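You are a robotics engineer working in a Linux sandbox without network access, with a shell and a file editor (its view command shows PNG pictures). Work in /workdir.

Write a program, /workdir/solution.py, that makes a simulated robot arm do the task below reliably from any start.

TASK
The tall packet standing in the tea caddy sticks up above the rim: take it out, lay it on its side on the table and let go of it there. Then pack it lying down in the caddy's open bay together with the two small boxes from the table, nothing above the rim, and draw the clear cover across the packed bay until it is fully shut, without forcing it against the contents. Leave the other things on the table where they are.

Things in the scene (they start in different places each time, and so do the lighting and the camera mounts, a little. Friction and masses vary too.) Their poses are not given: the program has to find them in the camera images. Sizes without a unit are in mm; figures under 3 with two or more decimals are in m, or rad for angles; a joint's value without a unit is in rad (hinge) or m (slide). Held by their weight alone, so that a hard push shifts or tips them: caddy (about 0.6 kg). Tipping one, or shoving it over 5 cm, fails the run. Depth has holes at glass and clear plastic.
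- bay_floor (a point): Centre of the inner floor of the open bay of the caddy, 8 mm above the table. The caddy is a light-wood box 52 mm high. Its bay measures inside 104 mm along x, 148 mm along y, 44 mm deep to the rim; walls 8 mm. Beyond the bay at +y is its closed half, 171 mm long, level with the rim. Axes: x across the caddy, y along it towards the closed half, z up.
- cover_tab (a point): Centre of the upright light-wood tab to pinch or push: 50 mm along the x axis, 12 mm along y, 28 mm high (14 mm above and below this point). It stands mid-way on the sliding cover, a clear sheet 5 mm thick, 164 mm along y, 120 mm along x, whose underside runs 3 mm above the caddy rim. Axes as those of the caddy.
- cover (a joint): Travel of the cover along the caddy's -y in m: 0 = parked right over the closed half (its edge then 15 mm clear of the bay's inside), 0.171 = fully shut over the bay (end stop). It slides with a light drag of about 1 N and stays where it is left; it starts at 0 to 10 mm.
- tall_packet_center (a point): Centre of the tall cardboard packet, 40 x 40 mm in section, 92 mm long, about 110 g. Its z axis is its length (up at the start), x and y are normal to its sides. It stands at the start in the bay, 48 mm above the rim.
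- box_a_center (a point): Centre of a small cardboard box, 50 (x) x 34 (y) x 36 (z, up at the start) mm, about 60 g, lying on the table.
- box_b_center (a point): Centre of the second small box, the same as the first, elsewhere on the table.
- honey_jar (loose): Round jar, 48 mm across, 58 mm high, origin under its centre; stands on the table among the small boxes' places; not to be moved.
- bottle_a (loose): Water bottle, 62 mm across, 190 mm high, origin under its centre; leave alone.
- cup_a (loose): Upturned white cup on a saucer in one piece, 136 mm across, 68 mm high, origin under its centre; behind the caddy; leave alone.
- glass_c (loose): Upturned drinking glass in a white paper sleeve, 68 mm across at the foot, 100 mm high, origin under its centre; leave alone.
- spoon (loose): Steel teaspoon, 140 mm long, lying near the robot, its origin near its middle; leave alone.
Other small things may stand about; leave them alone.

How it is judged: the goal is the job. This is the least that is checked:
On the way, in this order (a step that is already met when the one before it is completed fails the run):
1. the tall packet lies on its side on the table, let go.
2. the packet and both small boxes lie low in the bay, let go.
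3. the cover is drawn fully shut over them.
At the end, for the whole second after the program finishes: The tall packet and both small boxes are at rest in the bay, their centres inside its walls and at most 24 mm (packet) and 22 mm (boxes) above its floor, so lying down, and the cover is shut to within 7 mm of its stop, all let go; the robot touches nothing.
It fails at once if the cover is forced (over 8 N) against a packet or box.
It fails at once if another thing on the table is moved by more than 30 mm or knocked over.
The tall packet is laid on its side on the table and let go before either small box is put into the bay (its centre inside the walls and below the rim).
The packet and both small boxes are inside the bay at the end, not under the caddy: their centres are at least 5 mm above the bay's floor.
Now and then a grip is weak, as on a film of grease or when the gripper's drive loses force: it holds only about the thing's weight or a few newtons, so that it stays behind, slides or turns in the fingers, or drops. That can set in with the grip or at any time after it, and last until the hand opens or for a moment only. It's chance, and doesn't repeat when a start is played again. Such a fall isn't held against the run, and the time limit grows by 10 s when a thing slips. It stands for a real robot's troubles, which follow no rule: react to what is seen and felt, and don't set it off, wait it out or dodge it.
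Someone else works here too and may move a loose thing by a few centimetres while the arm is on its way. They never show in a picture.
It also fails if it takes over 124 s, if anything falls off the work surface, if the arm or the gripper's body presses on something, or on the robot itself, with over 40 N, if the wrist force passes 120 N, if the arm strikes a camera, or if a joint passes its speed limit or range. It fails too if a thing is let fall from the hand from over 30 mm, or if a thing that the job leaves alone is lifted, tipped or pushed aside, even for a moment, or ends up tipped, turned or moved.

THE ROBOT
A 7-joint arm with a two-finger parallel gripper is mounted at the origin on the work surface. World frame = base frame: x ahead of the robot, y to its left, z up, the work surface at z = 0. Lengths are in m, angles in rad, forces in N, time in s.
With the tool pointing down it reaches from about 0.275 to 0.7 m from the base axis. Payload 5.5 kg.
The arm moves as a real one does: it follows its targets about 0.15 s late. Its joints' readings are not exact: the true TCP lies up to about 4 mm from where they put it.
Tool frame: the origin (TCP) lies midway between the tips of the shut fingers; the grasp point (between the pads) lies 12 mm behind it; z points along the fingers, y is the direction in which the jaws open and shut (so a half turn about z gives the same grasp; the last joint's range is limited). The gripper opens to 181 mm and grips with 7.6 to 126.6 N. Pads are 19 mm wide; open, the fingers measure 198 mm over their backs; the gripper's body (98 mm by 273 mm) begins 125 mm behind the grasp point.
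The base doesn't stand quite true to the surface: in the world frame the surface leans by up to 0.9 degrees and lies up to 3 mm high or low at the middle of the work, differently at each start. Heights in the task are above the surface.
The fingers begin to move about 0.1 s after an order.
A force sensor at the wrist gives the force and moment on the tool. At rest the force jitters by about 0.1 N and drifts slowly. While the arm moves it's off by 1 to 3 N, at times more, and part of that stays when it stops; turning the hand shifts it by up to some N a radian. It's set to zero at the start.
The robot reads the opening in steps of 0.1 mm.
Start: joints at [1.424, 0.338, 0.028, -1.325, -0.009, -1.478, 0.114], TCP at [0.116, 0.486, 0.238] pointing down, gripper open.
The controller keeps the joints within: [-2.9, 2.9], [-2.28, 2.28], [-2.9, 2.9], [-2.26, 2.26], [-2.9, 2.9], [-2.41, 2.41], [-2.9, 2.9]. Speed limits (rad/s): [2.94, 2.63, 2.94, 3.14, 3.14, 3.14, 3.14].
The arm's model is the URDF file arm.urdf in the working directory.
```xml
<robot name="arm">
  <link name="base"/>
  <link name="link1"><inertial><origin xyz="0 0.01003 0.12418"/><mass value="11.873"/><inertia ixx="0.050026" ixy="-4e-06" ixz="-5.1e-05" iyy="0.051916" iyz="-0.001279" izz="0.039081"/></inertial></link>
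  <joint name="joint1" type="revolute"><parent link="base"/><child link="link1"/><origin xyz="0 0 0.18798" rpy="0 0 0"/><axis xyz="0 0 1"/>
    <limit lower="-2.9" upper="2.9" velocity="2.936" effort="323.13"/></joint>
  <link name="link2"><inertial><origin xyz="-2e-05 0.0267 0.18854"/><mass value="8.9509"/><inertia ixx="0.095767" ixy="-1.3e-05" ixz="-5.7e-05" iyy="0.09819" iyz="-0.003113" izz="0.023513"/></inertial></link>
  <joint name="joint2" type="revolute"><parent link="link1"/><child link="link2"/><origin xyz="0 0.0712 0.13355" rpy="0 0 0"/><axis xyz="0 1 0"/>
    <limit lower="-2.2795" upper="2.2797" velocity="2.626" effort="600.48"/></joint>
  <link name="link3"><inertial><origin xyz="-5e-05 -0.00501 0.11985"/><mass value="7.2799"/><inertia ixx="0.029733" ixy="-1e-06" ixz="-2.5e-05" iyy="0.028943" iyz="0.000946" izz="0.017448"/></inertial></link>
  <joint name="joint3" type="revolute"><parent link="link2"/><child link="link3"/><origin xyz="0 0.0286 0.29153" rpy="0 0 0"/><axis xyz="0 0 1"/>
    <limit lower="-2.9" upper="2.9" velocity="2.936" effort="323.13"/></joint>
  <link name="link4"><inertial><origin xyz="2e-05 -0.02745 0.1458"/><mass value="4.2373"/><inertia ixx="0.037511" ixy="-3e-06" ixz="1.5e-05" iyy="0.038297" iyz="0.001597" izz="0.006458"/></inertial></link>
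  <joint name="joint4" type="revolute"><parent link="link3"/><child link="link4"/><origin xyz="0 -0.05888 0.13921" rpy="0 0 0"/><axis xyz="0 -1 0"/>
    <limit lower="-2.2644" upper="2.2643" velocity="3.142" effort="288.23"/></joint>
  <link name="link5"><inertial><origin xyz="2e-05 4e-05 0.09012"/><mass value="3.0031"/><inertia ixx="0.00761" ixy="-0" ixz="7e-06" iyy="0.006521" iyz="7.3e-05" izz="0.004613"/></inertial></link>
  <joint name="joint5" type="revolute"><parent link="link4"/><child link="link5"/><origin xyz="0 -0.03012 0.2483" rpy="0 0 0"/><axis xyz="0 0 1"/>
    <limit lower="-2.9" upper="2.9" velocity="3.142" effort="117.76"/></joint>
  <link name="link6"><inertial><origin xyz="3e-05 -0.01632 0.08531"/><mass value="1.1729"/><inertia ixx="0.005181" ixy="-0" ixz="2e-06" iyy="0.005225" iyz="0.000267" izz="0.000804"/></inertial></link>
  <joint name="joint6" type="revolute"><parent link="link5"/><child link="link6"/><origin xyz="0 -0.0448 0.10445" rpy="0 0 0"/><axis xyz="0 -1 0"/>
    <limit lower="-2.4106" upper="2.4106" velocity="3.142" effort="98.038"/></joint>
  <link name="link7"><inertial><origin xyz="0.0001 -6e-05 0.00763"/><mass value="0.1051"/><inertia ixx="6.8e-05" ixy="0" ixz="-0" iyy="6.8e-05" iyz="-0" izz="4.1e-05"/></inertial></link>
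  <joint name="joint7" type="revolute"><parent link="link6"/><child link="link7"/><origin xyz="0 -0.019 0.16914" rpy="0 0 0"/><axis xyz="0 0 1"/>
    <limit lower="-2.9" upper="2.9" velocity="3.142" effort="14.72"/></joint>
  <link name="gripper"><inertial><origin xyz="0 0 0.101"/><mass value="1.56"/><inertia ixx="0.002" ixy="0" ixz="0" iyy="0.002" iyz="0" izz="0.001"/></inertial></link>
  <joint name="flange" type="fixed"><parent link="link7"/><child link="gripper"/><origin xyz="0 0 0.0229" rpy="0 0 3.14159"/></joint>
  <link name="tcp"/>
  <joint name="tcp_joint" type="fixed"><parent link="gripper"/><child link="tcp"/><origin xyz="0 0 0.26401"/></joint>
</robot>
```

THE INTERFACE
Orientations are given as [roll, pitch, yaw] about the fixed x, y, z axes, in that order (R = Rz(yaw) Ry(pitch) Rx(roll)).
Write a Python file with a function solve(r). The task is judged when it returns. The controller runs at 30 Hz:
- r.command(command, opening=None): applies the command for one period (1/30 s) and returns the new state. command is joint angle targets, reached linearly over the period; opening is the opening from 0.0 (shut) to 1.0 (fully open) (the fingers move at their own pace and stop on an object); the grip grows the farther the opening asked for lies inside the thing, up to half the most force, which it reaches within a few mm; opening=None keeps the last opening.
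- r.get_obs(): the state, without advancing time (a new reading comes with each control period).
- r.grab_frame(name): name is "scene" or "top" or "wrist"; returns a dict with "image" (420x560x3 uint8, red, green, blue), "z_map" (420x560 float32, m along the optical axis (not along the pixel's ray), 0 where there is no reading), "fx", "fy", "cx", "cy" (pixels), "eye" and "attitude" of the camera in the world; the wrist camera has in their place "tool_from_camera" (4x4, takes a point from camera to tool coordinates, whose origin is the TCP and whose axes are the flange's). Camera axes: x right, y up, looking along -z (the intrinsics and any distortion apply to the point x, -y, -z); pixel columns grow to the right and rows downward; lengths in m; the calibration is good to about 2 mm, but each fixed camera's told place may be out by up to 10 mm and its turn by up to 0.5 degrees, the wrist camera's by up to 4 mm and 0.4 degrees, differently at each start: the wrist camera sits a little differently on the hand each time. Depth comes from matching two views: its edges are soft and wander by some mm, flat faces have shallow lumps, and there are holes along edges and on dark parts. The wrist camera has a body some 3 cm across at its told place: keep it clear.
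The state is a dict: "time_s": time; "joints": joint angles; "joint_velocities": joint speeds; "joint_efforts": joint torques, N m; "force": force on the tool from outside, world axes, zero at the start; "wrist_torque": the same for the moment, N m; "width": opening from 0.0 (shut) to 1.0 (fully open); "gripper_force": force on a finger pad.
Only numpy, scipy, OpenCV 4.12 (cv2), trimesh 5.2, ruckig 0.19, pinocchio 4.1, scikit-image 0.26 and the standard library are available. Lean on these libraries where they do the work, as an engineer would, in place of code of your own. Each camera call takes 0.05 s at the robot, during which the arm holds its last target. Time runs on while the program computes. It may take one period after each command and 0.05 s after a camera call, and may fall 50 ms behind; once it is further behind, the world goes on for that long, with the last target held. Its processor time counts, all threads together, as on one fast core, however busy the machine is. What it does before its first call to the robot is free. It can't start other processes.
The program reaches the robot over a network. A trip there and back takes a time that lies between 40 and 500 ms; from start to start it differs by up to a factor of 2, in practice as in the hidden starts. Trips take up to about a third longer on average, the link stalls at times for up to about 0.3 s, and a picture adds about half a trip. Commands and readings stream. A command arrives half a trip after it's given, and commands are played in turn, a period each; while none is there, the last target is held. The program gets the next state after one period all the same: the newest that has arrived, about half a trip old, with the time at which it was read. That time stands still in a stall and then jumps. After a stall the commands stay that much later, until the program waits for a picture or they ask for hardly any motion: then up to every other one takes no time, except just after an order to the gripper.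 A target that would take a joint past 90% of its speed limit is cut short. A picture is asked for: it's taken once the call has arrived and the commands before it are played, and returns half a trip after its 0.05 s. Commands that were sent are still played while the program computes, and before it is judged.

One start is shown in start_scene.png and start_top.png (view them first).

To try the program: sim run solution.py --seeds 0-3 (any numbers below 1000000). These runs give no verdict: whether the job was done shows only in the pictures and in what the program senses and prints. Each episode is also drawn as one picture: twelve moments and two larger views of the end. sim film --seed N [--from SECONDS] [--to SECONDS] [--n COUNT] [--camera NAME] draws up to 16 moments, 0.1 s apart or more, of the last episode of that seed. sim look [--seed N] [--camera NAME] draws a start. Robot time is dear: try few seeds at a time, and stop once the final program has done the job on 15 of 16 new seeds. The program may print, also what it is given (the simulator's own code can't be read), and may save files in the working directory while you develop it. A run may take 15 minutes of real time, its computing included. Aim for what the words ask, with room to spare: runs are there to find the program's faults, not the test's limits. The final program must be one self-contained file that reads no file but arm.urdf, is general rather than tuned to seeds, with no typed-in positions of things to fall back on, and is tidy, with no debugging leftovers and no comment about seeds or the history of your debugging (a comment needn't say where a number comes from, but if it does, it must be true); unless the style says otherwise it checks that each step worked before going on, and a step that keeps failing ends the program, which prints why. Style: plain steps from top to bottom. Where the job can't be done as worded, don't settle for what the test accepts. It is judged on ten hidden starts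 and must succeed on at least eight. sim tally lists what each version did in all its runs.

View /workdir/start_scene.png

View /workdir/start_top.png

```bash
cd /workdir; ls -la; sim --help; sim run --help; sim look --help; sim film --help; nproc; python --version
```

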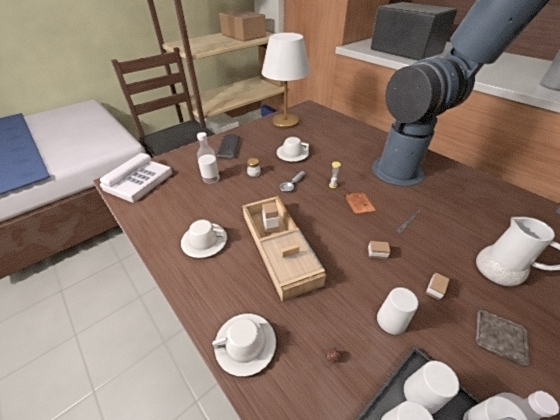

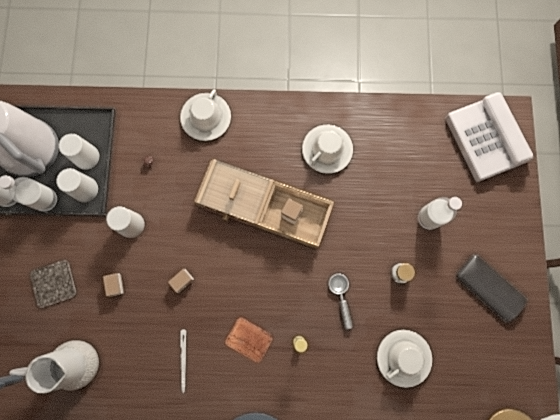

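```text
total 716
drwxr-xr-x  3 agent agent   4096 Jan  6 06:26 .
drwxr-xr-x 23 root  root    4096 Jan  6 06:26 ..
-rw-r--r--  1 agent agent   3493 Jan  1  1970 arm.urdf
drwxr-xr-x  2 agent agent   4096 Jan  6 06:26 pics
-rw-r--r--  1 agent agent 357305 Jan  1  1970 start_scene.png
-rw-r--r--  1 agent agent 353303 Jan  1  1970 start_top.png
usage: sim [-h] {run,look,film,tally} ...

positional arguments:
  {run,look,film,tally}

options:
  -h, --help            show this help message and exit
usage: sim run [-h] [--seeds SEEDS] [--film] program

positional arguments:
  program

options:
  -h, --help     show this help message and exit
  --seeds SEEDS
  --film
usage: sim look [-h] [--seed SEED] [--camera CAMERA]

options:
  -h, --help       show this help message and exit
  --seed SEED
  --camera CAMERA
usage: sim film [-h] [--seed SEED] [--from START] [--to STOP] [--n N]
                [--camera CAMERA]

options:
  -h, --help       show this help message and exit
  --seed SEED
  --from START
  --to STOP
  --n N
  --camera CAMERA
4
Python 3.13.15
```

```bash
cd /workdir; for s in 0 1 2 3 4 5; do sim look --seed $s --camera top; done; sim look --seed 0 --camera wrist; sim look --seed 1; ls pics; sim tally; cat arm.urdf | tail -8
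```

```text
picture: /workdir/pics/look_1.png
picture: /workdir/pics/look_2.png
picture: /workdir/pics/look_3.png
picture: /workdir/pics/look_4.png
picture: /workdir/pics/look_5.png
picture: /workdir/pics/look_6.png
picture: /workdir/pics/look_7.png
picture: /workdir/pics/look_8.png
look_1.png
look_2.png
look_3.png
look_4.png
look_5.png
look_6.png
look_7.png
look_8.png
no runs yet
  <link name="link7"><inertial><origin xyz="0.0001 -6e-05 0.00763"/><mass value="0.1051"/><inertia ixx="6.8e-05" ixy="0" ixz="-0" iyy="6.8e-05" iyz="-0" izz="4.1e-05"/></inertial></link>
  <joint name="joint7" type="revolute"><parent link="link6"/><child link="link7"/><origin xyz="0 -0.019 0.16914" rpy="0 0 0"/><axis xyz="0 0 1"/>
    <limit lower="-2.9" upper="2.9" velocity="3.142" effort="14.72"/></joint>
  <link name="gripper"><inertial><origin xyz="0 0 0.101"/><mass value="1.56"/><inertia ixx="0.002" ixy="0" ixz="0" iyy="0.002" iyz="0" izz="0.001"/></inertial></link>
  <joint name="flange" type="fixed"><parent link="link7"/><child link="gripper"/><origin xyz="0 0 0.0229" rpy="0 0 3.14159"/></joint>
  <link name="tcp"/>
  <joint name="tcp_joint" type="fixed"><parent link="gripper"/><child link="tcp"/><origin xyz="0 0 0.26401"/></joint>
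</robot>
```

```bash
cd /workdir; python -c "
import cv2,numpy as np
im=[cv2.imread(f'pics/look_{i}.png') for i in range(1,9)]
print([i.shape for i in im])
im=[cv2.resize(i,(560,420)) for i in im]+[np.zeros((420,560,3),np.uint8)]
cv2.imwrite('m.png',np.vstack([np.hstack(im[i*3:i*3+3]) for i in range(3)]))"
```

View /workdir/m.png

```text
[(420, 560, 3), (420, 560, 3), (420, 560, 3), (420, 560, 3), (420, 560, 3), (420, 560, 3), (420, 560, 3), (420, 560, 3)]
```

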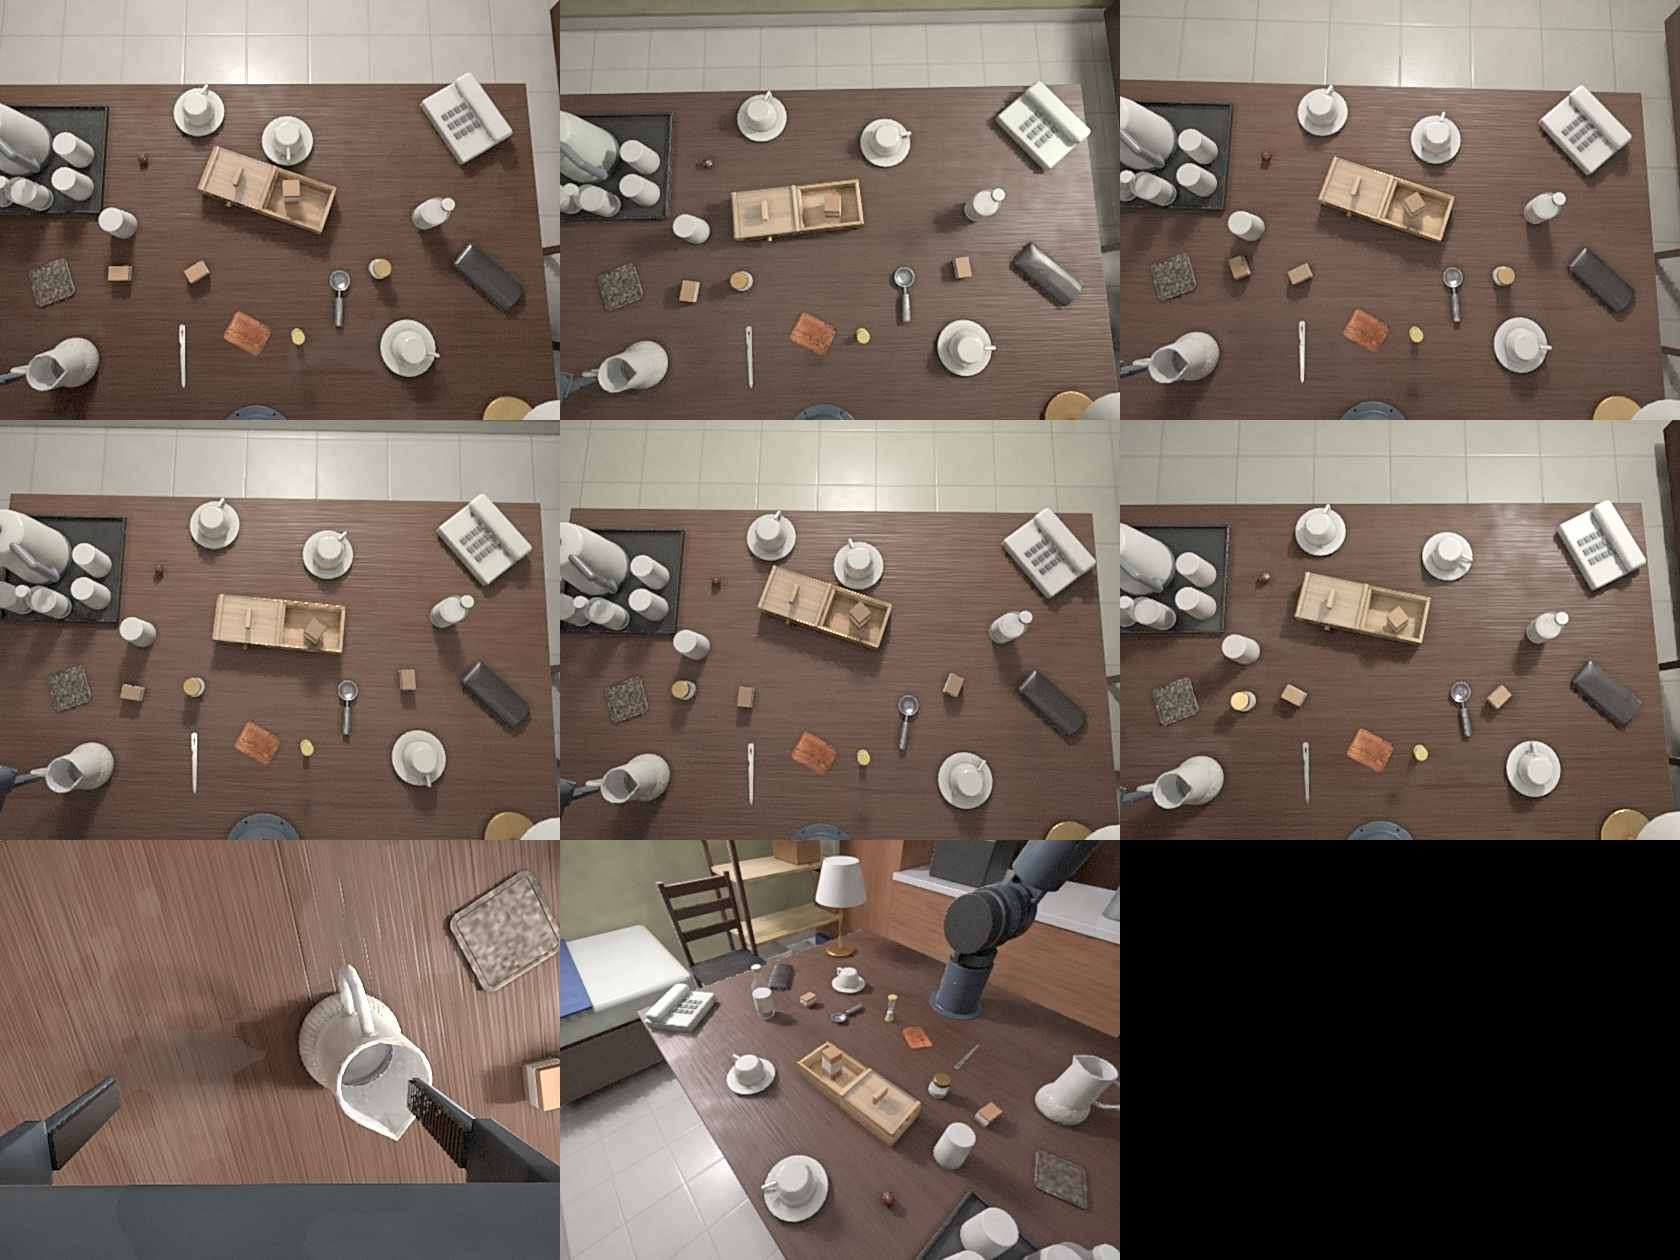

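```bash
cd /workdir; mkdir -p dev data; cat > dev/probe.py <<'E'
import numpy as np, pinocchio as pin, pickle, time, os
M=pin.buildModelFromUrdf('arm.urdf'); D=M.createData(); F=M.getFrameId('tcp')
def fk(q):
    pin.framesForwardKinematics(M,D,np.array(q,float)); return D.oMf[F].homogeneous.copy()
def ik(T,q):
    q=np.array(q,float)
    for i in range(100):
        A=fk(q); e=np.r_[T[:3,3]-A[:3,3],pin.log3(T[:3,:3]@A[:3,:3].T)]
        if np.linalg.norm(e)<1e-6: break
        J=pin.computeFrameJacobian(M,D,q,F,pin.LOCAL_WORLD_ALIGNED); J[:,2]=0
        d=J.T@np.linalg.solve(J@J.T+1e-4*np.eye(6),e); q+=d*min(1,.3/abs(d).max())
    return q
def down(p,yaw):
    T=np.eye(4); T[:3,:3]=pin.rpy.rpyToMatrix(np.pi,0,yaw); T[:3,3]=p; return T
def solve(r):
    out={'frames':[],'log':[]}
    s=r.get_obs(); q=np.array(s['joints']); T0=fk(q); print(T0.round(3), s)
    def shot(n):
        t=r.get_obs()['time_s']; f=r.grab_frame(n); s=r.get_obs(); out['frames'].append((n,f,s,q.copy())); print(n,t,s['time_s'],np.abs(s['joints']-q).max())
        return f
    def go(T,dur,op=None):
        nonlocal q
        q1=ik(T,q); n=int(dur*30)
        for i in range(1,n+13):
            u=min(1,i/n); u=u**3*(10-15*u+6*u*u); c=q+(q1-q)*u; out['log'].append((c,op,r.command(c,op)))
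        q=q1
    for n in ('top','scene','wrist'):
        f=shot(n); print({k:np.round(v,4) for k,v in f.items() if k not in('image','z_map')})
    y0=np.arctan2(T0[1,0],T0[0,0]); print(y0)
    T=T0.copy(); T[2,3]=.3; go(T,.7)
    y=y0-1.424
    go(down([.38,.22,.25],y),2.0); shot('wrist')
    go(down([.38,.18,.13],y),1.2,.45); shot('wrist')
    go(down([.5,-.05,.25],y),1.5,1); shot('wrist')
    go(down([.54,-.09,.16],y),1.2); shot('wrist');shot('scene')
    go(down([.54,-.09,.16],y+1.5),1.8,0.0); shot('wrist');shot('scene')
    go(down([.54,-.09,.16],y-1.5),2.8,0.3); shot('wrist');shot('scene')
    k=len(os.listdir('data')); pickle.dump(out,open(f'data/p{k}.pkl','wb'))
E
sim run dev/probe.py --seeds 0-1; ls data
```

```text
seed 0: ran (19.69 s)
  peaks (forces smoothed over 0.04 s; joint_speed as a share of its limit): {'wrist_N': 1.37, 'joint_speed': 0.63}
  printed:
    [[ 0.232  0.973 -0.     0.116]
     [ 0.973 -0.232 -0.001  0.486]
     [-0.001 -0.    -1.     0.238]
     [ 0.     0.     0.     1.   ]] {'time_s': 0.0, 'joints': array([ 1.42378358,  0.33867571,  0.02811676, -1.3255313 , -0.0092033 ,
           -1.47853916,  0.11413107]), 'joint_velocities': array([-0.00197372, -0.00090264, -0.00159534,  0.00017757,  0.00098145,
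            0.00285927,  0.00049743]), 'joint_efforts': array([ 1.38702902e-02, -7.27007783e+01, -3.45889999e+00,  3.44685933e+01,
           -2.40101628e+00, -5.65752001e-02,  1.52829500e-02]), 'force': array([0., 0., 0.]), 'wrist_torque': array([-0.00388701, -0.00251426, -0.00584667]), 'gripper_force': 0.0, 'width': 1.0000995355009954}
    top 0.0 0.25 5.053663027720923e-05
    {'fx': np.float64(464.9565), 'fy': np.float64(464.9565), 'cx': np.float64(283.2185), 'cy': np.float64(211.0964), 'eye': array([ 0.3814, -0.0751,  1.2211]), 'attitude': array([ 0.1714,  0.0069, -1.5809])}
    scene 0.25 0.625 3.869531799223502e-05
    {'fx': np.float64(282.2712), 'fy': np.float64(282.2712), 'cx': np.float64(277.9169), 'cy': np.float64(213.3299), 'eye': array([0.9363, 0.3966, 0.6889]), 'attitude': array([ 0.7569, -0.0165,  2.465 ])}
    wrist 0.625 0.975 3.7172388427854364e-05
    {'fx': np.float64(406.5744), 'fy': np.float64(406.5744), 'cx': np.float64(274.0688), 'cy': np.float64(208.0272), 'tool_from_camera': array([[-1.000e-04,  9.721e-01,  2.347e-01,  8.490e-02],
           [ 1.000e+00,  0.000e+00,  2.000e-04,  7.100e-03],
           [ 2.000e-04,  2.347e-01, -9.721e-01, -2.454e-01],
           [ 0.000e+00,  0.000e+00,  0.000e+00,  1.000e+00]])}
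    1.3370329427196554
    wrist 4.5 4.9083 0.00037991647714297194
    wrist 6.4917 6.8917 0.0016119705345141178
    wrist 8.775 9.1083 0.0010014367837003612
    wrist 10.7083 11.025 0.0007107466074707247
    scene 11.025 11.45 0.0002751652581402392
    wrist 13.65 14.0167 0.0004171249504809349
    scene 14.0167 14.3833 0.0004268935511957117
    wrist 17.5833 17.925 0.0004408557410620767
    scene 17.925 18.2917 0.0004327676199098185
seed 1: ran (19.73 s)
  peaks (forces smoothed over 0.04 s; joint_speed as a share of its limit): {'wrist_N': 1.58, 'joint_speed': 0.63}
  printed:
    [[ 0.232  0.973 -0.     0.116]
     [ 0.973 -0.232 -0.001  0.486]
     [-0.001 -0.    -1.     0.238]
     [ 0.     0.     0.     1.   ]] {'time_s': 0.0, 'joints': array([ 1.4238116 ,  0.33868741,  0.02809366, -1.32555287, -0.00919424,
           -1.47849037,  0.11409166]), 'joint_velocities': array([-1.69041813e-03, -5.77113103e-05,  2.03921480e-03,  1.48343863e-03,
            1.26622215e-03,  1.66899305e-03,  7.38122375e-04]), 'joint_efforts': array([-7.58709046e-01, -5.52916521e+01, -3.63738842e+00,  2.57501233e+01,
           -2.46961738e+00,  7.36591272e-03,  1.49448183e-02]), 'force': array([0., 0., 0.]), 'wrist_torque': array([ 0.00576956, -0.01320048,  0.0039055 ]), 'gripper_force': 0.0, 'width': 1.0000995355009954}
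    top 0.0 0.25 3.4253044669509125e-05
    {'fx': np.float64(464.9565), 'fy': np.float64(464.9565), 'cx': np.float64(283.2185), 'cy': np.float64(211.0964), 'eye': array([ 0.374 , -0.0518,  1.2388]), 'attitude': array([ 0.1679,  0.006 , -1.5906])}
    scene 0.25 0.6167 2.662696141444293e-05
    {'fx': np.float64(282.2712), 'fy': np.float64(282.2712), 'cx': np.float64(277.9169), 'cy': np.float64(213.3299), 'eye': array([0.9486, 0.3826, 0.6352]), 'attitude': array([ 0.7786, -0.0153,  2.4285])}
    wrist 0.6167 0.9667 1.7190497175190167e-05
    {'fx': np.float64(406.5744), 'fy': np.float64(406.5744), 'cx': np.float64(274.0688), 'cy': np.float64(208.0272), 'tool_from_camera': array([[-1.000e-04,  9.721e-01,  2.347e-01,  8.490e-02],
           [ 1.000e+00,  0.000e+00,  2.000e-04,  7.100e-03],
           [ 2.000e-04,  2.347e-01, -9.721e-01, -2.454e-01],
           [ 0.000e+00,  0.000e+00,  0.000e+00,  1.000e+00]])}
    1.3370779325173459
    wrist 4.5 4.8417 0.0006461768959572511
    wrist 6.4333 6.8417 0.001602452888285642
    wrist 8.7417 9.1167 0.00092407869943739
    wrist 10.7167 11.0917 0.0006510176222942476
    scene 11.0917 11.4667 0.00027184402815254305
    wrist 13.675 14.0833 0.00041178929612793735
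    scene 14.0833 14.4083 0.00041450583124867657
    wrist 17.5917 17.9667 0.0004131555049533414
    scene 17.9667 18.3417 0.000424109375275622
seed 0 drawn, picture: /workdir/pics/film_2_0.png
seed 1 drawn, picture: /workdir/pics/film_2_1.png
2 run
p0.pkl
p1.pkl
```

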